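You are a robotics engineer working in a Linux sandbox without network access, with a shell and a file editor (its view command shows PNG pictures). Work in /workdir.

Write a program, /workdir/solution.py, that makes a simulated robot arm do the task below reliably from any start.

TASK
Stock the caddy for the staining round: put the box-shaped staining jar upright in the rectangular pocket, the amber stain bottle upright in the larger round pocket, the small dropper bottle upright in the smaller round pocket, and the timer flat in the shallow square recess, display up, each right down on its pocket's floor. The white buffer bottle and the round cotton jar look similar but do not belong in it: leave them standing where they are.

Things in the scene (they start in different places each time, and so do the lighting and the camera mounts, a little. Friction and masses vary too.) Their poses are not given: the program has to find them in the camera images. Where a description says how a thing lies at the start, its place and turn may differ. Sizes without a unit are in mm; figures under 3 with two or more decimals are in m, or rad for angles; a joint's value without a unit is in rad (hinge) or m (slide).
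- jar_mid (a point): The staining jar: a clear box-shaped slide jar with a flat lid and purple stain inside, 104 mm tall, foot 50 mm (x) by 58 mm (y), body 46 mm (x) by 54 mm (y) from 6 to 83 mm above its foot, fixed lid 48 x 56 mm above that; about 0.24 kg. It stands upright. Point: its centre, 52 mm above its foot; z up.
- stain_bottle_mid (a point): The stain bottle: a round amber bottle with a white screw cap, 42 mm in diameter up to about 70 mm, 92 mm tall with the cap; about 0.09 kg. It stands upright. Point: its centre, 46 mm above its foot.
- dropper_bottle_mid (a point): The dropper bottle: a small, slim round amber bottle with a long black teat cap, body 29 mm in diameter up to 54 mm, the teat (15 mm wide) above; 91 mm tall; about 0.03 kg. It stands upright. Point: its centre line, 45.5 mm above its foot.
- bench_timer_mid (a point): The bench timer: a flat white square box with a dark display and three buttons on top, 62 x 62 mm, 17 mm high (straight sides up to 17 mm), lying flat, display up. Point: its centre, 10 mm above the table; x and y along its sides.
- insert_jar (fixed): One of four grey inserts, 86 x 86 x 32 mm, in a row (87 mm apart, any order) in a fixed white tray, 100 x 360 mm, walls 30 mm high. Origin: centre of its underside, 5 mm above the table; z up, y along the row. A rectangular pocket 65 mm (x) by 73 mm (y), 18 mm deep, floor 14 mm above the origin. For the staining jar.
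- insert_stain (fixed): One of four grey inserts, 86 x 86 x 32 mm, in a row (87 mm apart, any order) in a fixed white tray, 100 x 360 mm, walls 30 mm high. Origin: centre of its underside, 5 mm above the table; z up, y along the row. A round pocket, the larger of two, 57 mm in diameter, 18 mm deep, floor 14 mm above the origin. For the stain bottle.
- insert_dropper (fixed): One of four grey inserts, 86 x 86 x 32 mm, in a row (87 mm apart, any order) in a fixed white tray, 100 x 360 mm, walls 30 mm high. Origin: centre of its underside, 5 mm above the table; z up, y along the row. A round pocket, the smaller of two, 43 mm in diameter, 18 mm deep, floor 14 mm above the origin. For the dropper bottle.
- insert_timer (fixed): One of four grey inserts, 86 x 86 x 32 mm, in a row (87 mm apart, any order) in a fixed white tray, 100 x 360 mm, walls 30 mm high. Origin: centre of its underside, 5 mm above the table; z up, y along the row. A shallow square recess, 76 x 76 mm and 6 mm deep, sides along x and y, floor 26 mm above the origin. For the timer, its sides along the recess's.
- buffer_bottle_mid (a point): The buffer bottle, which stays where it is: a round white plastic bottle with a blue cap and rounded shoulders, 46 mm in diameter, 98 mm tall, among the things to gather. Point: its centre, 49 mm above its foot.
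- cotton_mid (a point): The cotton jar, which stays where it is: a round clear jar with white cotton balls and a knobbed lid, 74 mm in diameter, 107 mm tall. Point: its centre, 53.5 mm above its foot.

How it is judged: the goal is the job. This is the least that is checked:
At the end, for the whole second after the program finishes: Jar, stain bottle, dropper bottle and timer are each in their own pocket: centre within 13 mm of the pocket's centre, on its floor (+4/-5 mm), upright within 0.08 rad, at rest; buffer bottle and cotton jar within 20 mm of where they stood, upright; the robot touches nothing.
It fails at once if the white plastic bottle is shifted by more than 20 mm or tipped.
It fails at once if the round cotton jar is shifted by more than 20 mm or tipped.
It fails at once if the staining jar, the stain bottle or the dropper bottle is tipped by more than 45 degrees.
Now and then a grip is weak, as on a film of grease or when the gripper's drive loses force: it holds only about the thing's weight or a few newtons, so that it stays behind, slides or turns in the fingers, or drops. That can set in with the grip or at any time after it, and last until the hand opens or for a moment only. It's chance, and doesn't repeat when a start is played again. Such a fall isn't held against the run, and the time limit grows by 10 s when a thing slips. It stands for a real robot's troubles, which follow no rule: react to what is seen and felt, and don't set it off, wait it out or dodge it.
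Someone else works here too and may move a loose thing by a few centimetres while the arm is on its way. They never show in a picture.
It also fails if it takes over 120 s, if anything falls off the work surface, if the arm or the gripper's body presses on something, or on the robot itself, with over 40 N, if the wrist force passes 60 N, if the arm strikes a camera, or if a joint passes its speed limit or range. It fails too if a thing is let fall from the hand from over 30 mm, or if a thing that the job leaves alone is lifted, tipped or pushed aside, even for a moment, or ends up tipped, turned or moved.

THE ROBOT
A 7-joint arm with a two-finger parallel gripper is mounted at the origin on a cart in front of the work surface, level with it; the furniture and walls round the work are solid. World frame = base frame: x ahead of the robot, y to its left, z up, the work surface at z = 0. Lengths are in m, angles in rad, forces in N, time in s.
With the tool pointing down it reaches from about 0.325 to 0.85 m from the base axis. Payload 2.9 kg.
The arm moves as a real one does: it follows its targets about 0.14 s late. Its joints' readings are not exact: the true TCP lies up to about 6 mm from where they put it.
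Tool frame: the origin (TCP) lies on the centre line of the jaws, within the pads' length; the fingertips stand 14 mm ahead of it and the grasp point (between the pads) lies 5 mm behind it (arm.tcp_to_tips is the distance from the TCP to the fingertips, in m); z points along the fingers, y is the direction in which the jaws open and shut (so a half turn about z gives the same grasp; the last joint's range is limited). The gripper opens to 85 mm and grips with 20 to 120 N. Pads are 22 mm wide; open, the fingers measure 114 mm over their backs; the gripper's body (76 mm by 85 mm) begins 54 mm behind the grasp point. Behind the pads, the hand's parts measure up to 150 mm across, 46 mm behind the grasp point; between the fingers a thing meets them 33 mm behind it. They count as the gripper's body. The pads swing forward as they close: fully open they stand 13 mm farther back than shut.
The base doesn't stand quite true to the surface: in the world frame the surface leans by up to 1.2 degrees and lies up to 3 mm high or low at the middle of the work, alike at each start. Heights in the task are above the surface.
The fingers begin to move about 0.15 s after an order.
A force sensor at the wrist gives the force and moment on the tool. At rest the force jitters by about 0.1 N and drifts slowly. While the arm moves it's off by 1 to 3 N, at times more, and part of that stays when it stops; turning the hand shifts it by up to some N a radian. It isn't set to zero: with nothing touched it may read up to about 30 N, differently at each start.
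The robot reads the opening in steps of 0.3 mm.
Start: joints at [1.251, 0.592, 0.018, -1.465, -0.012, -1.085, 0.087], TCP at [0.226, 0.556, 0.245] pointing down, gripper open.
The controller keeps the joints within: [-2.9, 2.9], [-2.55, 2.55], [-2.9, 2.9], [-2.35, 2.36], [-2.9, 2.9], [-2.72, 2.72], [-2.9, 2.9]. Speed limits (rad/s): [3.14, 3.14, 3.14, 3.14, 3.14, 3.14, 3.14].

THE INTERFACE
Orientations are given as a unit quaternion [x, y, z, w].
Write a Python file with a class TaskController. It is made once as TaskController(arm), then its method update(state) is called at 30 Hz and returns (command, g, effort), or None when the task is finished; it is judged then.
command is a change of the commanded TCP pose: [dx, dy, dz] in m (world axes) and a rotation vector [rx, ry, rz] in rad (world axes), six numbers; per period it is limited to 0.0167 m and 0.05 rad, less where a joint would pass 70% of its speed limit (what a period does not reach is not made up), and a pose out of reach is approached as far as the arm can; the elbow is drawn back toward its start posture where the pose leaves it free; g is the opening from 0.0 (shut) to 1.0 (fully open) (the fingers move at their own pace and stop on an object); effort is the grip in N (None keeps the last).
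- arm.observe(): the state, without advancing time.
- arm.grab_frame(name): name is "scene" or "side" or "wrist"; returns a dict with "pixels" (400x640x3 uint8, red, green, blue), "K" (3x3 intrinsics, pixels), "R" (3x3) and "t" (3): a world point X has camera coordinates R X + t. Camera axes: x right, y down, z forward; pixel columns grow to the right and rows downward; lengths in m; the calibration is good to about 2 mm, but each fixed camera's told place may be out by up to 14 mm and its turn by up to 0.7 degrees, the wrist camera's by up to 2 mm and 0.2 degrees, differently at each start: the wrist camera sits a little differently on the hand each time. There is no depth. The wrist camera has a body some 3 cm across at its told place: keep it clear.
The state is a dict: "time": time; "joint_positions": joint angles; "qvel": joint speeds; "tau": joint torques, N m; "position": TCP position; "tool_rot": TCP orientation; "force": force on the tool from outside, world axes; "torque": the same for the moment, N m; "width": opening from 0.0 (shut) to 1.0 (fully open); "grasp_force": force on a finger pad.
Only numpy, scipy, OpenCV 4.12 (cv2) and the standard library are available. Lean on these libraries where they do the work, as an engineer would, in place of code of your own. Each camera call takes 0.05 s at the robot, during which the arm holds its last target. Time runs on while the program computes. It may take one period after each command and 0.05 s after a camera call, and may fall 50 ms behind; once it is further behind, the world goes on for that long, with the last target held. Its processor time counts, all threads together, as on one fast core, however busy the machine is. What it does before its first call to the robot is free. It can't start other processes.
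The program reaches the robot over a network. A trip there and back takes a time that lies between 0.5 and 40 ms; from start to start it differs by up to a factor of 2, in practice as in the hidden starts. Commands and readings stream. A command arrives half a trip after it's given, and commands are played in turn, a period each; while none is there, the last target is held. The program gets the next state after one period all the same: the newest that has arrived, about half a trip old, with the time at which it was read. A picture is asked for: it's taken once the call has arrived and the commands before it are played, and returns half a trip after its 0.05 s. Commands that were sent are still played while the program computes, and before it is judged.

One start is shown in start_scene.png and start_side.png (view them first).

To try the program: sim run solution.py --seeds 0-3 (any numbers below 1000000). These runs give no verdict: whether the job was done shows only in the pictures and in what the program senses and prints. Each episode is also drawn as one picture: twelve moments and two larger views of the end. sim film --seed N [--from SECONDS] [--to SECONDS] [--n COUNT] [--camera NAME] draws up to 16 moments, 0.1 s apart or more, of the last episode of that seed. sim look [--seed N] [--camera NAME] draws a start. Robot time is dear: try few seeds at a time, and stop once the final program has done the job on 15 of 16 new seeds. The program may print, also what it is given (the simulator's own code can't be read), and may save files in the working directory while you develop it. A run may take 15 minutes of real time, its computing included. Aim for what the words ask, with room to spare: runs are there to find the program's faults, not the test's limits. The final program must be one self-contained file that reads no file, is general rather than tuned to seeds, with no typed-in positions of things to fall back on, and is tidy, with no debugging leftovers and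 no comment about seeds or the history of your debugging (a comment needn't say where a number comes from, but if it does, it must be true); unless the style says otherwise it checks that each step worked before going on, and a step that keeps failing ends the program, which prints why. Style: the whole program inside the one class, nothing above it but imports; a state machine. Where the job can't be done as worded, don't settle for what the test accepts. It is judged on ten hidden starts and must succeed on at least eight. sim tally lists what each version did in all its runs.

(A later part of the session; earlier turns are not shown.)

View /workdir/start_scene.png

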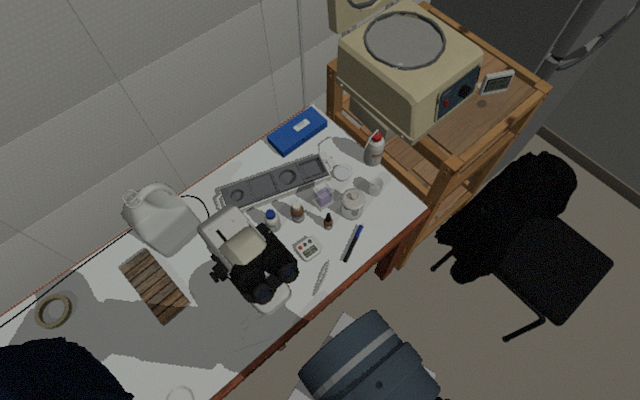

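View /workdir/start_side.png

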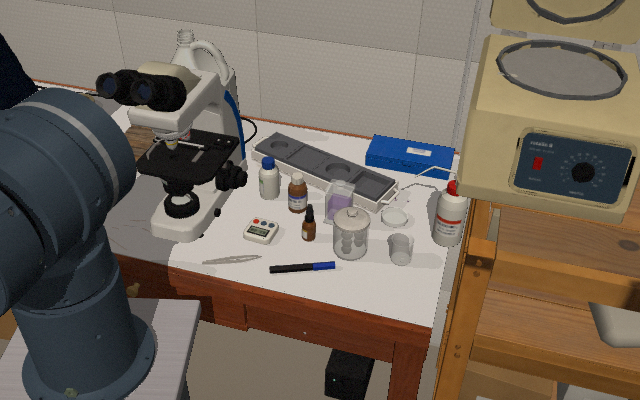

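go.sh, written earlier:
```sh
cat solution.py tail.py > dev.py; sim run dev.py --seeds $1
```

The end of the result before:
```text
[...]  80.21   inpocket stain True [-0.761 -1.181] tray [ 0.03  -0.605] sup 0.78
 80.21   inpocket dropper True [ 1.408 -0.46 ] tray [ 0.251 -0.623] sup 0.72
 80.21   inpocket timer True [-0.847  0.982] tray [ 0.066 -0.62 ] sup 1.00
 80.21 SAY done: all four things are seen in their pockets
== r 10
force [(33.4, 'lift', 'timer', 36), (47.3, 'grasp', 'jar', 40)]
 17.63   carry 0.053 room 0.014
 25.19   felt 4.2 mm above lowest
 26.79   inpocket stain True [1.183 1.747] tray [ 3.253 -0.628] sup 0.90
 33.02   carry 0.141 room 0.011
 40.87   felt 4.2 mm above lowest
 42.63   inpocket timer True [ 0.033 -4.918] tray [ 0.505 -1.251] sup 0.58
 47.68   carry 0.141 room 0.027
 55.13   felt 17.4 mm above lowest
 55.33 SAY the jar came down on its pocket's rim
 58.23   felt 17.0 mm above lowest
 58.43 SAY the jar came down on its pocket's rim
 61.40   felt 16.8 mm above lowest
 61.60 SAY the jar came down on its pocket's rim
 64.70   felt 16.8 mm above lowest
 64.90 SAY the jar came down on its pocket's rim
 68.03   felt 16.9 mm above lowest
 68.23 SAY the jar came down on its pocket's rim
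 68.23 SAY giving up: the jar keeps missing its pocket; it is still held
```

```bash
cd /workdir && cat solution.py
```

```bash
cd /workdir && cat d/r010/txt; cat tail.py go.sh lg.py vw.py sm.py ed.py
```

```text
import itertools

import cv2
import numpy as np
from scipy.ndimage import uniform_filter1d
from scipy.optimize import least_squares, linear_sum_assignment
from scipy.spatial.transform import Rotation


class TaskController:
    """Stocks the staining caddy: jar, stain bottle, dropper bottle and timer.

    A state machine. Each state is a generator that yields one command per period and
    returns the name of the next state:

        find_tray > swing > survey > choose > approach > grasp > lift > carry > place
        > release > check > choose ... > inspect > done

    A step that goes wrong leads to set_down or search and from there back to choose;
    one that keeps going wrong leads to failed.

    A thing's pose is (x, y, z, yaw) of the centre of its foot. The hand's is (x, y, z, yaw,
    lean) of the TCP: the hand points down, its x axis is toward the wrist camera, and it may
    lean that way or back, about the jaws' axis, to keep the wrist off the microscope. Things
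    are found by fitting their outlines to colour edges in the wrist camera's pictures.
    """

    RATE = 30
    MAX_OPENING = 0.085
    REACH = (0.325, 0.85)
    WRIST_RANGE = 2.5       # the hand's yaw stays this close to the arm's bearing
    SWING_HEIGHT = 0.47     # TCP height that clears the bench's equipment
    TRAVEL_HEIGHT = 0.16    # TCP height that clears the bottles and jars
    CARRY_HEIGHTS = (0.052, 0.085, 0.14)  # of a carried thing's foot; the lowest free one is used
    TOUCH_SPEED = 0.014
    INSERT_TOP = 0.037
    INSERT_PITCH = 0.087
    STAGE_HEIGHT = 0.16     # of the microscope's black stage
    MIN_SUPPORT = 0.45      # share of an outline that must lie on edges
    MAX_TRIES = 5

    # Half sizes in x and y, corner radius, height.
    BODIES = {"jar": (0.025, 0.029, 0.002, 0.104), "stain": (0.021, 0.021, 0.021, 0.092),
              "dropper": (0.0145, 0.0145, 0.0145, 0.091), "timer": (0.031, 0.031, 0.008, 0.021),
              "buffer": (0.023, 0.023, 0.023, 0.098), "cotton": (0.04, 0.04, 0.04, 0.107),
              "wash": (0.085, 0.085, 0.085, 0.21)}  # the wash bottle with its spout's reach
    # Width gripped along the thing's x and y, fingertips' height over its foot, grip force.
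    GRIPS = {"jar": ((0.048, 0.056), 0.066, 50), "stain": ((0.042, 0.042), 0.048, 40),
             "dropper": ((0.027, 0.027), 0.038, 30), "timer": ((0.062, 0.062), 0.0085, 35)}
    # Height of the pocket's floor above the table, play around the thing in it.
    POCKETS = {"jar": (0.019, 0.0075), "stain": (0.019, 0.0075),
               "dropper": (0.019, 0.007), "timer": (0.031, 0.007)}
    # (lean, shift off the thing's centre) of the hand; only the light timer is taken off centre.
    STANCES = ((0.13, 0), (0.2, 0), (0.27, 0), (0.13, 0.01), (0.2, 0.01), (0.27, 0.01))
    # The patch of colour that gives a thing away: channel, thresholds (glare washes colours
    # out), its centre on the thing, its range of diameters, yaws (degrees) and shift to try.
    CUES = {
        "jar": ("purple", (0.3, 0.2, 0.12), (0, 0, 0.035), (0.035, 0.10), range(0, 180, 6), 0.006),
        "stain": ("amber", (0.5, 0.35, 0.24, 0.16), (0, 0, 0.048), (0.033, 0.095), (0,), 0.018),
        "dropper": ("amber", (0.5, 0.35, 0.24, 0.16), (0, 0, 0.036), (0.016, 0.06), (0,), 0.012),
        "timer": ("red", (0.65, 0.45, 0.3), (0.018, -0.016, 0.02), (0.006, 0.019), range(0, 360, 4), 0),
        "buffer": ("blue", (0.6, 0.4, 0.27), (0, 0, 0.092), (0.022, 0.05), (0,), 0.006),
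        "wash": ("red", (0.95, 0.75), (0, 0, 0.155), (0.02, 0.06), (0,), 0.009),
    }

    def __init__(self, arm):
        self.arm = arm
        self.build_shapes()
        self.state = None           # the robot's latest readings
        self.pose = None            # the commanded hand pose
        self.opening = self.MAX_OPENING
        self.effort = 30
        self.camera_error = np.zeros(3)
        self.tray = None
        self.rows = {}              # each pocket's place along the tray
        self.microscope = None
        self.first_view = None      # the view from over the microscope
        self.middle = None          # of the things as they first stood
        self.things = {}
        self.todo = set(self.GRIPS)
        self.tries = dict.fromkeys([*self.GRIPS, "survey", "inspect"], 0)
        self.name = None            # the thing being moved
        self.plan = None            # its hand poses (pick, place)
        self.goal = None            # its pose in its pocket
        self.held = None            # its pose in the hand
        self.held_gap = None
        self.held_view = None       # the picture taken as the fingers had closed
        self.path = None            # its way to the pocket
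        self.reason = None
        self.running = self.find_tray()

    def update(self, state):
        self.state = state
        if self.pose is None:
            ahead = Rotation.from_quat(state["tool_rot"]).apply((1, 0, 0))
            self.pose = np.r_[state["position"], np.arctan2(ahead[1], ahead[0]), 0]
        while True:
            try:
                return next(self.running), self.opening / self.MAX_OPENING, self.effort
            except StopIteration as end:
                if end.value is None:
                    return None
                self.running = getattr(self, end.value)()

    def say(self, text):
        print(f"{self.state['time']:6.1f} s  {text}")

    def fail(self, reason):
        self.reason = reason
        return "failed"

    # ------------------------------------------------------------------ states

    def find_tray(self):
        """Get the tray's rough place from the fixed cameras while the hand rises."""
        frames = [self.arm.grab_frame(name) for name in ("scene", "side")]
        self.tray = self.spot_tray([self.make_view(frame) for frame in frames])
        if not (yield from self.move_z(self.SWING_HEIGHT, 0.3)):
            return self.fail("the hand met something while rising")
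        return "swing"

    def swing(self):
        """Swing round the base, over the microscope, and find that from above."""
        start, end = self.bearing(self.pose), self.bearing(self.tray)
        end += np.sign(start - end) * 0.17
        bearings = np.linspace(start, end, 30)
        radii = np.linspace(np.hypot(*self.pose[:2]), np.hypot(*self.tray[:2]) - 0.16, 30)
        arc = np.c_[radii * np.cos(bearings), radii * np.sin(bearings),
                    np.full(30, self.SWING_HEIGHT), np.linspace(self.pose[3], end, 30), np.zeros(30)]
        if not (yield from self.move(arc, 0.4)):
            return self.fail("the hand met something during the swing")
        yield from self.settle()
        for _ in range(self.MAX_TRIES):
            self.first_view = yield from self.look()
            self.microscope = self.spot_microscope(self.first_view)
            if self.microscope is not None:
                return "survey"
            yield from self.move([self.pose + (0.02, 0, 0, 0, 0)], 0.1)
        return self.fail("the microscope was not found, so the hand cannot come down safely")

    def survey(self):
        """Look at the whole place, then closely at the tray and at the things."""
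        self.tries["survey"] += 1
        if self.tries["survey"] > self.MAX_TRIES:
            return self.fail("the tray or one of the things was not found")
        aside = 0.03 * (1 - self.tries["survey"])
        views = []
        for back, z in ((0.13, 0.42), (0.04, 0.19)):
            spot = self.placed(self.tray, np.array([-back, aside, z]))
            if not (yield from self.travel(np.r_[spot, self.tray[3]])):
                return self.fail("the hand met something during the survey")
            views.append((yield from self.look()))
        if self.tries["survey"] == 1:
            self.calibrate_camera([view["shot"] for view in (self.first_view, *views)])
            views = [self.make_view(*view["shot"]) for view in views]
        if self.measure_tray(*views) < 0.55:
            return "survey"
        self.spot_things(views[0])
        found = [pose for name, pose in self.things.items() if name in self.GRIPS]
        if not found:
            return "survey"
        self.middle = np.mean(found, axis=0)[:3]
        spot = self.placed(np.r_[self.middle, self.tray[3]], np.array([-0.02, 0, 0.27]))
        if not (yield from self.travel(np.r_[spot, self.tray[3]])):
            return self.fail("the hand met something during the survey")
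        close = yield from self.look()
        self.spot_things(close)
        self.things["cotton"] = self.spot_cotton([views[0], close, self.first_view])
        return "choose" if {*self.GRIPS, "buffer"} <= set(self.things) else "survey"

    def choose(self):
        """Take up the next thing, in the order that leaves the hand the most room."""
        if not self.todo:
            return "inspect"
        self.name = self.best_order()[0]
        self.tries[self.name] += 1
        if self.tries[self.name] > self.MAX_TRIES:
            return self.fail(f"the {self.name} is not in its pocket after {self.MAX_TRIES} tries")
        yield np.zeros(6)
        return "approach"

    def approach(self):
        """Come down over the thing in stages, looking again at each: it may have moved."""
        name = self.name
        near = False
        for _ in range(8):
            room, _, *self.plan = self.plan_move(name, self.things, self.pose)
            pick = self.plan[0]
            if room < -0.003:
                return self.fail(f"there is no room for the hand at the {name} or its pocket")
            lined_up = (np.linalg.norm(pick[:2] - self.pose[:2]) < 0.012
                        and np.abs(pick[3:] - self.pose[3:]).max() < 0.1)
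            if lined_up and near:
                return "grasp"
            near = lined_up
            if near:
                top = self.things[name][2] + self.BODIES[name][3]
                self.opening = self.open_gap(name, pick[3] - self.things[name][3])
                arrived = yield from self.move([self.at_height(pick, top + 0.026)], 0.15)
            else:
                arrived = yield from self.travel(self.at_height(pick, self.TRAVEL_HEIGHT))
            if not arrived:
                self.say(f"the hand met something on its way to the {name}")
                return "search"
            view = yield from self.look()
            if not self.refresh(view, name, 0.07):
                return "search"
            if not near:
                for other in set(self.things) - {name, "wash"}:
                    self.refresh(view, other, 0.05)
        return "search"

    def grasp(self):
        """Lower the fingers round the thing, close them and check the gap."""
        name, pick = self.name, self.plan[0]
        thing = self.things[name]
        if not (yield from self.move([self.at_height(pick, self.pose[2]), pick], 0.06, guard=7)):
            self.say(f"the fingers met something on their way down to the {name}")
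            return "search"
        yield from self.settle()
        self.opening, self.effort = 0.0, self.GRIPS[name][2]
        yield from self.wait_for_fingers()
        self.held_gap = self.gap()
        if not -0.0055 < self.held_gap - self.grip_width(name, pick[3] - thing[3]) < 0.003:
            self.say(f"the fingers closed on {self.held_gap * 1000:.0f} mm at the {name}")
            yield from self.let_go()
            return "search"
        hand = self.hand_pose()
        self.held = self.relative(hand, thing)
        self.held[1] = 0
        if not self.is_round(name):
            self.held[3] = np.round(self.held[3] / (np.pi / 2)) * np.pi / 2
        self.goal = self.pocket(name)
        yield self.step_to(self.at_height(self.pose, self.pose[2] + 0.0005))
        self.held_view = yield from self.look()
        return "lift"

    def lift(self):
        """Raise the thing to its carrying height, seeing on the way that it comes along."""
        height, self.path = self.plan_carry(self.place_pose())
        # Closing presses the thing on the table, so the force changes as it comes free.
        for z, guard in ((self.pose[2] + 0.015, 40), (height, 12)):
            if not (yield from self.move_z(z, 0.12, guard, until=self.grip_failing)):
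                self.say(f"the grip on the {self.name} gave way while lifting")
                return "set_down"
            slide = self.track_held((yield from self.look()))
            if slide is None or slide > 0.005:
                self.say(f"the {self.name} did not come up firmly in the fingers")
                return "set_down"
        return "carry"

    def carry(self):
        """Bring the thing over its pocket. If the grip fails, stop where it can be set down."""
        def give_up():
            return self.grip_lost() or (self.grip_failing() and self.free_below())

        if not (yield from self.move(self.path, 0.16, until=give_up)):
            self.say(f"the {self.name} slipped or met something on the way")
            return "set_down"
        return "place"

    def place(self):
        """Line the thing up just above its pocket, then lower it until it is felt to stand."""
        name = self.name
        depth = self.INSERT_TOP - self.POCKETS[name][0]
        view = yield from self.look()
        seen = self.track_held(view) is not None
        # Seen from here, the pocket shares the arm's errors with the thing in the hand.
        tray = self.refit_tray(view, name, self.compose(self.hand_pose(), self.held))
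        self.goal = self.pocket(name, tray)
        place = self.place_pose()
        above = place[2] + depth + 0.007 if seen else self.pose[2]
        if (yield from self.move([self.at_height(place, above)], 0.09, 6, self.grip_lost)):
            yield from self.settle()
        if not self.grip_lost():
            yield from self.feel_down(place[2] - 0.006)
        if self.grip_lost():
            self.say(f"the {name} slipped over its pocket")
            return "set_down"
        if self.pose[2] - place[2] > 0.011:
            self.track_held((yield from self.look()))
            if self.pose[2] - self.place_pose()[2] > 0.011:
                self.say(f"the {name} came down on its pocket's rim")
                return "realign"
        return "release"

    def realign(self):
        """Lift the thing off the rim, to look and line it up again."""
        self.tries[self.name] += 1
        if self.tries[self.name] > self.MAX_TRIES:
            return self.fail(f"the {self.name} keeps missing its pocket; it is still held")
        yield from self.move_z(self.pose[2] + 0.02, 0.08)
        return "place"

    def release(self):
        """Open the fingers and draw the hand straight up."""
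        yield from self.let_go()
        self.things[self.name] = self.compose(self.hand_pose(), self.held)
        self.things[self.name][2] = self.pocket(self.name)[2]
        self.held = None
        if not (yield from self.move_z(self.TRAVEL_HEIGHT + 0.015, 0.18)):
            return self.fail("the hand met something while leaving the pocket")
< truncated lines 303-916 >
...ew, self.placed(pose, points)), normals[:, None]
            uv = base[:, None] + offsets[:, None] * n
            strength = self.edge_strength(view, channel, uv, n)
            contrast = np.linalg.norm(self.sample(view["rgb"], uv - n)
                                      - self.sample(view["rgb"], uv + n), axis=2)
            best = (strength ** 2 * contrast).argmax(1)
            rows = np.arange(len(best))
            good = (strength[rows, best] > 0.35) & (best > 0) & (best < len(offsets) - 1)
            found.append((points[good], normals[good], uv[rows, best][good]))
            tried += len(points)
        return *map(np.vstack, zip(*found)), tried

    def fit(self, shape, pose, views, z_spread=0.0005):
        """Refine a pose on the edges in one or more views. Returns (pose, support),
        the support being the share of the outline that lies on an edge."""
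        start = np.array(pose, float)
        spread = np.array([0.02, 0.02, z_spread, 0.1])
        change = np.zeros(4)
        for reach in (4, 2.5, 2):
            matches = [self.match_edges(shape, start + change * spread, v, reach) for v in views]

            def misfit(change):
                pose = start + change * spread
                return np.concatenate([
                    ((self.project(view, self.placed(pose, points)) - pixels) * normals).sum(1)
                    for view, (points, normals, pixels, _) in zip(views, matches)])

            change = least_squares(
                lambda c: np.r_[np.arcsinh(misfit(c) / 0.5), 3 * c], change, method="lm").x
        tried = sum(match[3] for match in matches)
        distance = np.linalg.norm(views[0]["eye"] - self.placed(start, shape[0][0].mean(0)))
        on_edge = np.abs(misfit(change)) < max(1.2, 0.0008 * views[0]["K"][0, 0] / distance)
        return start + change * spread, on_edge.sum() / max(tried, 20)

    def locate(self, name, view, around, radius):
        """Find an upright thing within a radius of a point on its supporting surface.
        Returns (pose, support)."""
        shape = self.shapes[name]
        channel, thresholds, anchor, (small, large), yaws, reach = self.CUES[name]
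        spots = []
        for level in thresholds:
            mask = ((view[channel] > level) & (view["clear"] > 0)).astype(np.uint8)
            for contour in cv2.findContours(mask, cv2.RETR_EXTERNAL, cv2.CHAIN_APPROX_SIMPLE)[0]:
                if cv2.contourArea(contour) < 7:
                    continue
                centre, radius_px = cv2.minEnclosingCircle(contour)
                spot = self.unproject(view, centre, around[2] + anchor[2])
                size = 2 * radius_px * (view["R"] @ spot + view["t"])[2] / view["K"][0, 0]
                if (small < size < large and np.linalg.norm(spot[:2] - around[:2]) < radius + 0.02
                        and cv2.contourArea(contour) > 0.4 * radius_px ** 2
                        and all(np.linalg.norm(spot - other) > 0.005 for other in spots)):
                    spots.append(spot)
        guesses = [self.search_grid(shape, [np.r_[self.placed(np.r_[spot, yaw], -np.array(anchor)), yaw]
                                            for yaw in np.radians(yaws)], view, reach, 0.0015)
                   for spot in spots[:8]]
        guesses.sort(key=lambda guess: -guess[1])
        return max((self.fit(shape, pose, [view]) for pose, _ in guesses[:3]),
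                   key=lambda result: result[1], default=(None, 0.0))

    def calibrate_camera(self, shots):
        """Find how far the wrist camera's told place is out, from where the open fingertips
        show in some (frame, state) pairs. Their brightest blend has a pale background."""
        frame, state = shots[-1]
        hand = self.hand_axes(state)
        view = self.make_view({"pixels": np.max([shot[0]["pixels"] for shot in shots], axis=0),
                               "K": frame["K"], "R": frame["R"] @ hand,
                               "t": frame["R"] @ state["position"] + frame["t"]})
        shape = self.shapes["fingertips"]
        pose, _ = self.search_grid(shape, [np.zeros(4)], view, 0.004, 0.0005)
        pose, support = self.fit(shape, pose, [view], 0.003)
        if support > 0.3:
            self.camera_error = pose[:3]

    @staticmethod
    def hand_axes(state):
        """The hand's frame: x toward the camera, z up the fingers."""
        return Rotation.from_quat(state["tool_rot"]).as_matrix() * (1, -1, -1)

    def spot_tray(self, views):
        """Rough pose of the tray: the best dark strip on white, in top-down maps made
        from the fixed cameras. Its x axis points away from the robot."""
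        cell = 0.005
        x, y = np.meshgrid(np.arange(0, 1, cell), np.arange(-1, 1, cell))
        plane = np.dstack([x, y, np.full_like(x, self.INSERT_TOP)])
        slopes = []
        for view in views:
            dark = cv2.GaussianBlur(self.sample(view["dark"], self.project(view, plane)), (0, 0), 1)
            gy, gx = np.gradient(dark)
            slopes.append(np.dstack([gx, gy]) / (np.hypot(gx, gy)[..., None] + 0.03))
        reachable = (np.hypot(x, y) > self.REACH[0]) & (np.hypot(x, y) < self.REACH[1])
        ku, kv = np.meshgrid(*[np.arange(-38, 39) * cell] * 2)
        best = (-np.inf, None)
        for yaw in np.radians(np.arange(0, 180, 3)):
            c, s = np.cos(yaw), np.sin(yaw)
            strip = (np.abs(ku * c + kv * s) < 0.045) & (np.abs(kv * c - ku * s) < 0.176)
            ky, kx = np.gradient(strip.astype(np.float32))
            score = reachable * sum(
                cv2.dilate(cv2.filter2D(slope[..., 0], -1, kx) + cv2.filter2D(slope[..., 1], -1, ky),
                           np.ones((5, 5))) for slope in slopes)
            i = np.unravel_index(score.argmax(), score.shape)
            if score[i] > best[0]:
                outward = yaw if x[i] * c + y[i] * s > 0 else yaw - np.pi
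                best = (score[i], np.array([x[i], y[i], 0.0, outward]))
        return best[1]

    def spot_microscope(self, view):
        """Pose of the microscope, from its black stage seen from above, or None. The origin
        is under the stage's rear corner on the side of the work; y points away from the work."""
        shape, shifts = self.shapes["microscope"], self.shift_grid(0.1, 0.003)
        surface = np.array([(x, y, self.STAGE_HEIGHT) for x in np.linspace(-0.145, -0.005, 8)
                            for y in (0.006, 0.025)])
        best = (-1, None)
        for turn in np.arange(-0.4, 0.41, 0.025):
            pose = np.r_[self.pose[:2], 0, self.pose[3] + turn]
            uv = self.project(view, self.placed(pose, surface) + shifts[:, None])
            blackness = (self.sample(view["dark"], uv).clip(0, 1.4) * self.sample(view["clear"], uv)).mean(1)
            darkest = shifts[np.argsort(blackness)[-400:]]
            scores = np.sort(blackness)[-400:] * self.shift_scores(shape, pose, view, darkest, everywhere=True)
            if scores.max() > best[0]:
                best = (scores.max(), pose + np.r_[darkest[scores.argmax()], 0])
        pose, support = self.fit(shape, best[1], [view])
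        return pose if support > 0.45 else None

    def spot_things(self, view):
        """Note the poses of the coloured things that the view shows before the tray."""
        around = self.placed(self.tray, np.array([-0.16, 0, 0]))
        for name in self.CUES:
            pose, support = self.locate(name, view, around, 0.5 if name == "wash" else 0.25)
            if support >= (0.3 if name == "wash" else self.MIN_SUPPORT):
                self.things[name] = pose

    def spot_cotton(self, views):
        """Pose of the cotton jar: where its pale lid and knob show best in all views."""
        shape, shifts = self.shapes["cotton"], self.shift_grid(0.05, 0.003)
        best = (-1, None)
        for tile in self.shift_grid(0.2, 0.1):
            pose = np.r_[self.middle + tile, 0]
            scores = np.zeros(len(shifts))
            for weight, view in zip((1, 0.5, 0.5), views):
                lid = self.project(view, self.placed(pose, self.lathe((22, 92))) + shifts[:, None])
                pale = (self.sample(view["dark"], lid) < 1.2).mean(1)
                scores += weight * pale * self.shift_scores(shape, pose, view, shifts, everywhere=True)
            if scores.max() > best[0]:
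                best = (scores.max(), pose + np.r_[shifts[scores.argmax()], 0])
        return self.fit(shape, best[1], views[:1])[0]

    def measure_tray(self, overall, close):
        """Refine the tray's pose and tell its inserts apart. Returns the support."""
        strip = self.shapes["tray"]
        poses = [self.tray + (0, 0, 0, turn) for turn in np.arange(-0.08, 0.081, 0.01)]
        pose, _ = self.search_grid(strip, poses, overall, 0.036, 0.002)
        poses = [pose + (0, 0, 0, turn) for turn in np.arange(-0.03, 0.031, 0.006)]
        pose, _ = self.fit(strip, self.search_grid(strip, poses, close, 0.012, 0.0015)[0], [close])
        rows = (np.arange(4) - 1.5) * self.INSERT_PITCH
        shifts = self.shift_grid(0.005, 0.001)
        scores = [[sum(self.shift_scores([(rim + (0, row, 0), "hollow")], pose, view, shifts).max()
                       for view in (overall, close)) for row in rows]
                  for rim in self.pocket_rims.values()]
        order = linear_sum_assignment(scores, maximize=True)[1]
        self.rows = dict(zip(self.pocket_rims, rows[order]))
        inserts = [(rim + (0, self.rows[name], 0), "hollow") for name, rim in self.pocket_rims.items()]
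        inserts += [(self.block(78, 2.2, 37, at=(0, y)), "hollow") for y in (-87, 0, 87)]  # the seams
        self.shapes["inserts"] = inserts + strip
        heights = [np.r_[pose[:2], z, pose[3]] for z in np.arange(-0.008, 0.0081, 0.002)]
        pose, _ = self.search_grid(inserts + strip, heights, close, 0.008, 0.001)
        self.tray, support = self.fit(inserts + strip, pose, [close], 0.01)
        return support

    def refit_tray(self, view, name, thing):
        """The tray's pose as a view shows it past a thing, if it shows enough of the inserts."""
        half_x, half_y, _, height = np.multiply(self.BODIES[name], 1000)
        body = (self.lathe((half_x, 0), (half_x, height)) if self.is_round(name)
                else self.block(2 * half_x, 2 * half_y, 0, height))
        shape = [(self.placed(self.relative(self.tray, thing), body), None), *self.shapes["inserts"]]
        poses = [self.tray + (0, 0, 0, turn) for turn in (-0.01, 0, 0.01)]
        pose, support = self.fit(shape, self.search_grid(shape, poses, view, 0.005, 0.001)[0], [view])
        shift = np.linalg.norm((self.pocket(name, pose) - self.pocket(name))[:2])
        return pose if support > 0.4 and shift < 0.006 else self.tray

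    def surface_under(self, pose, name):
        """Height of what a thing would stand on there: table, insert or a pocket's floor."""
        x, y = self.relative(self.tray, pose)[:2]
        if abs(x) > 0.05 or abs(y) > 0.18:
            return self.tray[2]
        for other in self.POCKETS:
            play = self.BODIES[other][0] + self.POCKETS[other][1] - self.BODIES[name][0]
            if max(abs(x), abs(y - self.rows[other])) < play + 0.002:
                return self.pocket(other)[2]
        return self.tray[2] + self.INSERT_TOP

    def refresh(self, view, name, radius):
        """Update a thing's pose if the view shows it near where it was. Returns whether."""
        old = self.things[name]
        shape = self.shapes[name]
        pose, support = self.fit(shape, self.search_grid(shape, [old], view, 0.005, 0.001)[0], [view])
        if support < 0.7 and name in self.CUES:
            on_tray = name in self.GRIPS and abs(self.relative(self.tray, old)[0]) < 0.05 + radius
            for level in (0, 0.019, 0.031, self.INSERT_TOP) if on_tray else (0,):
                found, backing = self.locate(name, view, np.r_[old[:2], self.tray[2] + level], radius)
                if backing > support and abs(self.surface_under(found, name) - found[2]) < 0.004:
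                    pose, support = found, backing
        if support < (self.MIN_SUPPORT if name == self.name else 0.7):
            return False
        if np.linalg.norm(pose[:2] - old[:2]) > 0.01:
            self.say(f"the {name} is {np.linalg.norm(pose[:2] - old[:2]) * 1000:.0f} mm from where it was")
        self.things[name] = pose
        return True

    def track_held(self, view):
        """Update the held thing's pose in the hand. Returns how far it has slid, or None
        if it is not seen upright between the fingers."""
        shape = self.shapes[self.name]
        expected = self.compose(self.hand_pose(), self.held)
        if self.looks_unmoved(view, expected):
            return 0.0
        poses = [expected - (0, 0, drop, 0) for drop in np.arange(-0.004, 0.04, 0.002)]
        pose, _ = self.search_grid(shape, poses, view, 0.004, 0.001)
        pose, support = self.fit(shape, pose, [view], 0.005)
        if support < 0.4:
            return None
        slide = expected[2] - pose[2]
        if slide > 0.004:
            self.held[2] -= slide
            self.held_view = view
        return slide

    def looks_unmoved(self, view, expected):
        """Whether the held thing's colours lie in the picture where they lay before."""
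        vertices = np.vstack([part for part, _ in self.shapes[self.name]])
        uv = self.project(view, self.placed(expected, vertices))
        left, top = np.maximum(uv.min(0), 8).astype(int)
        right, bottom = np.minimum(uv.max(0), (630, 345)).astype(int)
        channel = "purple" if self.name == "jar" else "amber"
        before, now = (cv2.GaussianBlur(v[channel], (0, 0), 1.5) for v in (self.held_view, view))
        before, now = (image - cv2.GaussianBlur(image, (0, 0), 5) for image in (before, now))
        match = cv2.matchTemplate(now[top - 8:bottom + 8, left:right], before[top:bottom, left:right],
                                  cv2.TM_CCOEFF_NORMED).ravel()
        return match.max() > 0.6 and abs(match.argmax() - 8) <= 2

    def seen_in_pocket(self, name, view):
        """Whether the view shows the thing upright on its pocket's floor."""
        pose, support = self.locate(name, view, self.pocket(name), 0.03)
        if support < self.MIN_SUPPORT:
            return False
        offsets = [self.relative(self.pocket(name, tray), pose)
                   for tray in (self.tray, self.refit_tray(view, name, pose))]
        period = np.pi if name == "jar" else np.pi / 2
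        askew = 0 if self.is_round(name) else abs((offsets[0][3] + period / 2) % period - period / 2)
        # The timer could rest with one edge on its shallow rim, so it must be well inside.
        limit = self.POCKETS[name][1] + (-0.001 - 0.025 * askew if name == "timer" else 0.001)
        if min(np.abs(offset[:2]).max() for offset in offsets) > limit or askew > 0.3:
            return False
        self.things[name] = pose
        return True
```

```text
  0.00 find_tray None [0.224 0.552 0.237 1.185 0.   ] gap 0.0849 gf 0.0
  2.42 swing None [0.224 0.551 0.47  1.184 0.   ] gap 0.0849 gf 0.0
  6.79 survey None [ 0.453 -0.219  0.47  -0.451  0.   ] gap 0.0849 gf 0.0
 11.47 choose stain [ 0.362 -0.334  0.271 -0.608  0.   ] gap 0.0849 gf 0.0
 12.80 approach stain [ 0.362 -0.334  0.27  -0.605  0.   ] gap 0.0849 gf 0.0
 14.57   refresh stain True [-1.143  0.182  0.007  8.447] sup 0.95
 15.47   refresh stain True [ 0.271 -0.022 -0.006 11.797] sup 0.94
 15.47 grasp stain [ 0.413 -0.426  0.118  0.439  0.   ] gap 0.0720 gf 0.0
 17.63   carry 0.053 room 0.014
 17.63 lift stain [ 0.414 -0.426  0.061  0.439  0.   ] gap 0.0393 gf 41.3
 18.40   held 0.0 [-0.509 -0.589 -1.83  28.054] sup 0.89
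 19.33   held 0.0 [-0.507 -0.599 -1.797 17.225] sup 0.91
 19.33 carry stain [ 0.414 -0.426  0.112  0.439  0.   ] gap 0.0393 gf 40.3
 21.43 place stain [ 0.64  -0.28   0.112  0.439  0.   ] gap 0.0393 gf 40.3
 21.62   held 0.0 [-0.677 -0.845 -2.251 26.332] sup 0.92
 25.19   felt 4.2 mm above lowest
 25.19 release stain [ 0.644 -0.28   0.079  0.439  0.   ] gap 0.0393 gf 41.5
 26.59 check stain [ 0.644 -0.28   0.175  0.439  0.   ] gap 0.0593 gf 0.0
 26.79   inpocket stain True [1.183 1.747] tray [ 3.253 -0.628] sup 0.90
 26.79 SAY the stain is in its pocket
 26.79 choose timer [ 0.644 -0.28   0.175  0.439  0.   ] gap 0.0593 gf 0.0
 27.23 approach timer [ 0.643 -0.28   0.175  0.436  0.001] gap 0.0593 gf 0.0
 29.94   refresh timer True [ 2.835  0.073  0.022 -1.808] sup 1.00
 31.38   refresh timer True [-0.038 -0.334  0.324  7.174] sup 0.91
 31.38 grasp timer [ 0.367 -0.254  0.047 -1.25   0.27 ] gap 0.0849 gf 0.0
 33.02   carry 0.141 room 0.011
 33.02 lift timer [ 0.367 -0.254  0.021 -1.244  0.27 ] gap 0.0607 gf 41.6
 34.17   held 0.0 [-0.77  -0.762  0.578 -7.321] sup 0.84
 35.81   held 0.0 [-0.778 -0.71   0.365 -9.864] sup 0.88
 35.81 carry timer [ 0.367 -0.254  0.158 -1.245  0.27 ] gap 0.0607 gf 38.5
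 37.73 place timer [ 0.586 -0.359  0.158 -2.179  0.27 ] gap 0.0607 gf 38.5
 38.03   held 0.0 [-1.111 -0.07   0.239 -7.187] sup 0.89
 40.87   felt 4.2 mm above lowest
 40.87 release timer [ 0.586 -0.36   0.049 -2.179  0.27 ] gap 0.0607 gf 46.5
 42.43 check timer [ 0.586 -0.36   0.175 -2.179  0.27 ] gap 0.0808 gf 0.0
 42.63   inpocket timer True [ 0.033 -4.918] tray [ 0.505 -1.251] sup 0.58
 42.63 SAY the timer is in its pocket
 42.63 choose jar [ 0.586 -0.36   0.175 -2.179  0.27 ] gap 0.0808 gf 0.0
 42.95 approach jar [ 0.585 -0.36   0.175 -2.178  0.269] gap 0.0808 gf 0.0
 44.78   refresh jar True [ -2.056   0.617   0.058 -11.444] sup 0.95
 45.58   refresh jar True [0.101 0.122 0.016 6.665] sup 0.89
 45.58 grasp jar [ 0.305 -0.362  0.13  -1.825 -0.   ] gap 0.0849 gf 0.0
 47.68   carry 0.141 room 0.027
 47.68 lift jar [ 0.305 -0.362  0.077 -1.819  0.   ] gap 0.0538 gf 53.7
 48.70   held 0.0 [-0.537 -0.135  0.868  1.314] sup 0.82
 50.37   held 0.0 [-0.532 -0.166  0.8    0.518] sup 0.89
 50.37 carry jar [ 0.306 -0.362  0.216 -1.816  0.   ] gap 0.0538 gf 52.9
 52.20 place jar [ 0.492 -0.493  0.216 -0.608  0.   ] gap 0.0538 gf 52.9
 52.40   held 0.0 [ 0.134 -0.815  0.929 -1.014] sup 0.84
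 55.13   felt 17.4 mm above lowest
 55.33   held 0.0 [ 0.213 -0.372  1.464 16.39 ] sup 0.84
 55.33 SAY the jar came down on its pocket's rim
 55.33 realign jar [ 0.49  -0.493  0.108 -0.608 -0.   ] gap 0.0538 gf 53.0
 55.87 place jar [ 0.49  -0.493  0.127 -0.608 -0.   ] gap 0.0538 gf 52.9
 56.07   held 0.0 [ 0.106 -0.446  0.915  1.191] sup 0.77
 58.23   felt 17.0 mm above lowest
 58.43   held 0.0 [-0.696 -0.076  0.357 -6.612] sup 0.84
 58.43 SAY the jar came down on its pocket's rim
 58.43 realign jar [ 0.493 -0.495  0.108 -0.608 -0.   ] gap 0.0538 gf 53.9
 58.93 place jar [ 0.49  -0.492  0.106 -0.608 -0.   ] gap 0.0538 gf 52.9
 59.20   held 0.0 [ 0.382 -0.718  1.306  5.06 ] sup 0.77
 61.40   felt 16.8 mm above lowest
 61.60   held 0.0 [-0.859  0.217 -0.295  2.174] sup 0.90
 61.60 SAY the jar came down on its pocket's rim
 61.60 realign jar [ 0.492 -0.494  0.108 -0.608  0.   ] gap 0.0538 gf 53.6
 62.13 place jar [ 0.492 -0.494  0.127 -0.608  0.   ] gap 0.0538 gf 52.9
 62.40   held 0.0 [-0.077 -0.462  0.85   0.86 ] sup 0.83
 64.70   felt 16.8 mm above lowest
 64.90   held 0.0 [-0.486 -0.117  0.609 12.428] sup 0.81
 64.90 SAY the jar came down on its pocket's rim
 64.90 realign jar [ 0.492 -0.493  0.108 -0.608 -0.   ] gap 0.0538 gf 53.4
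 65.43 place jar [ 0.492 -0.493  0.127 -0.608 -0.   ] gap 0.0538 gf 52.9
 65.70   held 0.0 [-0.07  -0.464  0.867  2.042] sup 0.86
 68.03   felt 16.9 mm above lowest
 68.23   held 0.0 [-0.849  0.193  0.078  9.431] sup 0.87
 68.23 SAY the jar came down on its pocket's rim
 68.23 SAY giving up: the jar keeps missing its pocket; it is still held
 68.23 failed jar [ 0.492 -0.493  0.107 -0.608 -0.   ] gap 0.0538 gf 53.7


import pickle, os
_Base = TaskController
class _Arm:
    def __init__(s, arm, c): s.arm=arm; s.c=c; s.tcp_to_tips=arm.tcp_to_tips; s.n=0
    def grab_frame(s, name):
        f=s.arm.grab_frame(name); c=s.c
        pickle.dump(dict(cam=name,frame=f,state=c.state,st=c.running.__name__,name=c.name,things=c.things,tray=c.tray,rows=c.rows,held=c.held,pose=c.pose,err=c.camera_error,scope=c.microscope,middle=c.middle),open(f'{c.dir}/f{s.n:03d}.pkl','wb')); s.n+=1
        return f
class TaskController(_Base):
    def __init__(s, arm):
        s.dir=f"/workdir/d/r{len([d for d in os.listdir('/workdir/d') if d[0]=='r']):03d}"; os.mkdir(s.dir); print(s.dir)
        s.lf=open(s.dir+'/log.pkl','wb'); s.tf=open(s.dir+'/txt','w'); s.last=None
        _Base.__init__(s,_Arm(arm,s))
    def note(s,*a):
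        with np.printoptions(precision=3,suppress=True): print(f"{s.state['time']:6.2f}",*a,file=s.tf,flush=True)
    def say(s,t): s.note('SAY',t); _Base.say(s,t)
    def update(s, st):
        r=_Base.update(s,st); n=s.running.__name__
        if n!=s.last: s.note(n,s.name,s.pose,'gap %.4f'%s.gap(),'gf %.1f'%st['grasp_force']); s.last=n
        pickle.dump((st,s.pose,n,s.name),s.lf); s.lf.flush()
        return r
    def refresh(s,v,n,r):
        o=s.things[n].copy(); k=_Base.refresh(s,v,n,r)
        if n==s.name: s.note('  refresh',n,k,(s.things[n]-o)*1000,'sup %.2f'%s.fit(s.shapes[n],s.things[n],[v])[1])
        return k
    def track_held(s,v):
        k=_Base.track_held(s,v); e=s.compose(s.hand_pose(),s.held); p,u=s.fit(s.shapes[s.name],e,[v],.005); s.note('  held',k,(p-e)*1000,'sup %.2f'%u); return k
    def seen_in_pocket(s,n,v):
        k=_Base.seen_in_pocket(s,n,v); t=s.refit_tray(v,n,s.things[n]); s.note('  inpocket',n,k,s.relative(s.pocket(n,t),s.things[n])[:2]*1000,'tray',s.relative(s.pocket(n),s.pocket(n,t))[:2]*1000,'sup %.2f'%s.fit(s.shapes[n],s.things[n],[v])[1]); return k
    def feel_down(s,low):
        yield from _Base.feel_down(s,low); s.note('  felt %.1f mm above lowest'%((s.state['position'][2]-low)*1000))
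    def plan_carry(s,p):
        r=_Base.plan_carry(s,p); s.note('  carry',round(r[0]+s.held[2],3),'room %.3f'%s.plan_move(s.name,s.things,s.pose)[0]); return r
cat solution.py tail.py > dev.py; sim run dev.py --seeds $1
from u import *
import sys,glob
def rl(r):
    f=open(f'd/r{int(r):03d}/log.pkl','rb');L=[]
    try:
        while 1: L.append(pickle.load(f))
    except Exception: return L
def frames(r): return [ld(p) for p in sorted(glob.glob(f'd/r{int(r):03d}/f*.pkl'))]
if __name__=='__main__':
    L=rl(sys.argv[1]); k=int(sys.argv[4]) if len(sys.argv)>4 else 1
    for s,p,n,nm in [l for l in L if float(sys.argv[2])<=l[0]['time']<=float(sys.argv[3])][::k]:
        print('%.2f %-8s z%.1f'%(s['time'],n,p[2]*1e3),((s['position']-p[:3])*1e3).round(1),s['force'].round(1),s['torque'].round(2),'w%.1f gf%.1f'%(s['width']*85,s['grasp_force']))
from t1 import *
from lg import frames
import sys
def show(items,out='a.png',crop=(60,400,140,500),k=1.3,n=4):
    ims=[]
    for d in items:
        C.camera_error=d.get('err',np.zeros(3));v=C.make_view(d['frame'],d['state']); im=cv2.resize((255*(v['pixels']/255)**.7*(.6+.4*v['clear'][...,None])).astype('u1'),None,fx=k,fy=k,interpolation=cv2.INTER_CUBIC)
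        if d['rows']:
            C.tray=d['tray'];C.rows=d['rows']
            draw(im,[(r+(0,C.rows[m],0),'any') for m,r in C.pocket_rims.items()],C.tray,v,k)
        for m,p in d['things'].items():
            if m==d['name'] and d['held'] is not None: p=C.compose(np.r_[d['state']['position'],d['pose'][3]],d['held'])
            draw(im,C.shapes[m],p,v,k)
        im=im[int(crop[0]*k):int(crop[1]*k),int(crop[2]*k):int(crop[3]*k)].copy()
        cv2.putText(im,'%.1f %s %s'%(d['state']['time'],d['st'],d['name']),(5,20),0,.6,(255,255,0),2); ims.append(im)
    while len(ims)%n: ims.append(ims[0]*0)
    sv(out,np.vstack([np.hstack(ims[i:i+n]) for i in range(0,len(ims),n)]))
if __name__=='__main__':
    F=[d for d in frames(sys.argv[1]) if d['cam']=='wrist' and float(sys.argv[2])<=d['state']['time']<=float(sys.argv[3])]
    show(F) if len(sys.argv)<5 else show(F,crop=(0,400,0,640),k=1,n=3)
from lg import *
for r in map(int,sys.argv[1:]):
    L=rl(r); F=np.array([l[0]['force'] for l in L]); d=np.linalg.norm(F-np.median(F,0),axis=1); print('== r',r)
    print('force',[(round(L[i][0]['time'],1),L[i][2],L[i][3],int(d[i])) for i in range(1,len(L)-1) if d[i]>22 and d[i]==d[max(0,i-20):i+20].max()])
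    T=open(f'd/r{r:03d}/txt').read().splitlines()
    for l in T:
        if ('SAY' in l and 'is in its' not in l) or 'inpocket' in l or '   carry' in l or 'felt' in l or ('held' in l and 'held 0.0 ' not in l) or 'False' in l: print(l[:130])
def rep(*pairs):
    s=open('/workdir/solution.py').read()
    for a,b in pairs:
        if isinstance(a,tuple):
            i=s.index(a[0]); j=s.index(a[1],i); s=s[:i]+b+s[j:]
        else:
            assert s.count(a)==1,(s.count(a),a); s=s.replace(a,b)
    open('/workdir/solution.py','w').write(s)
```

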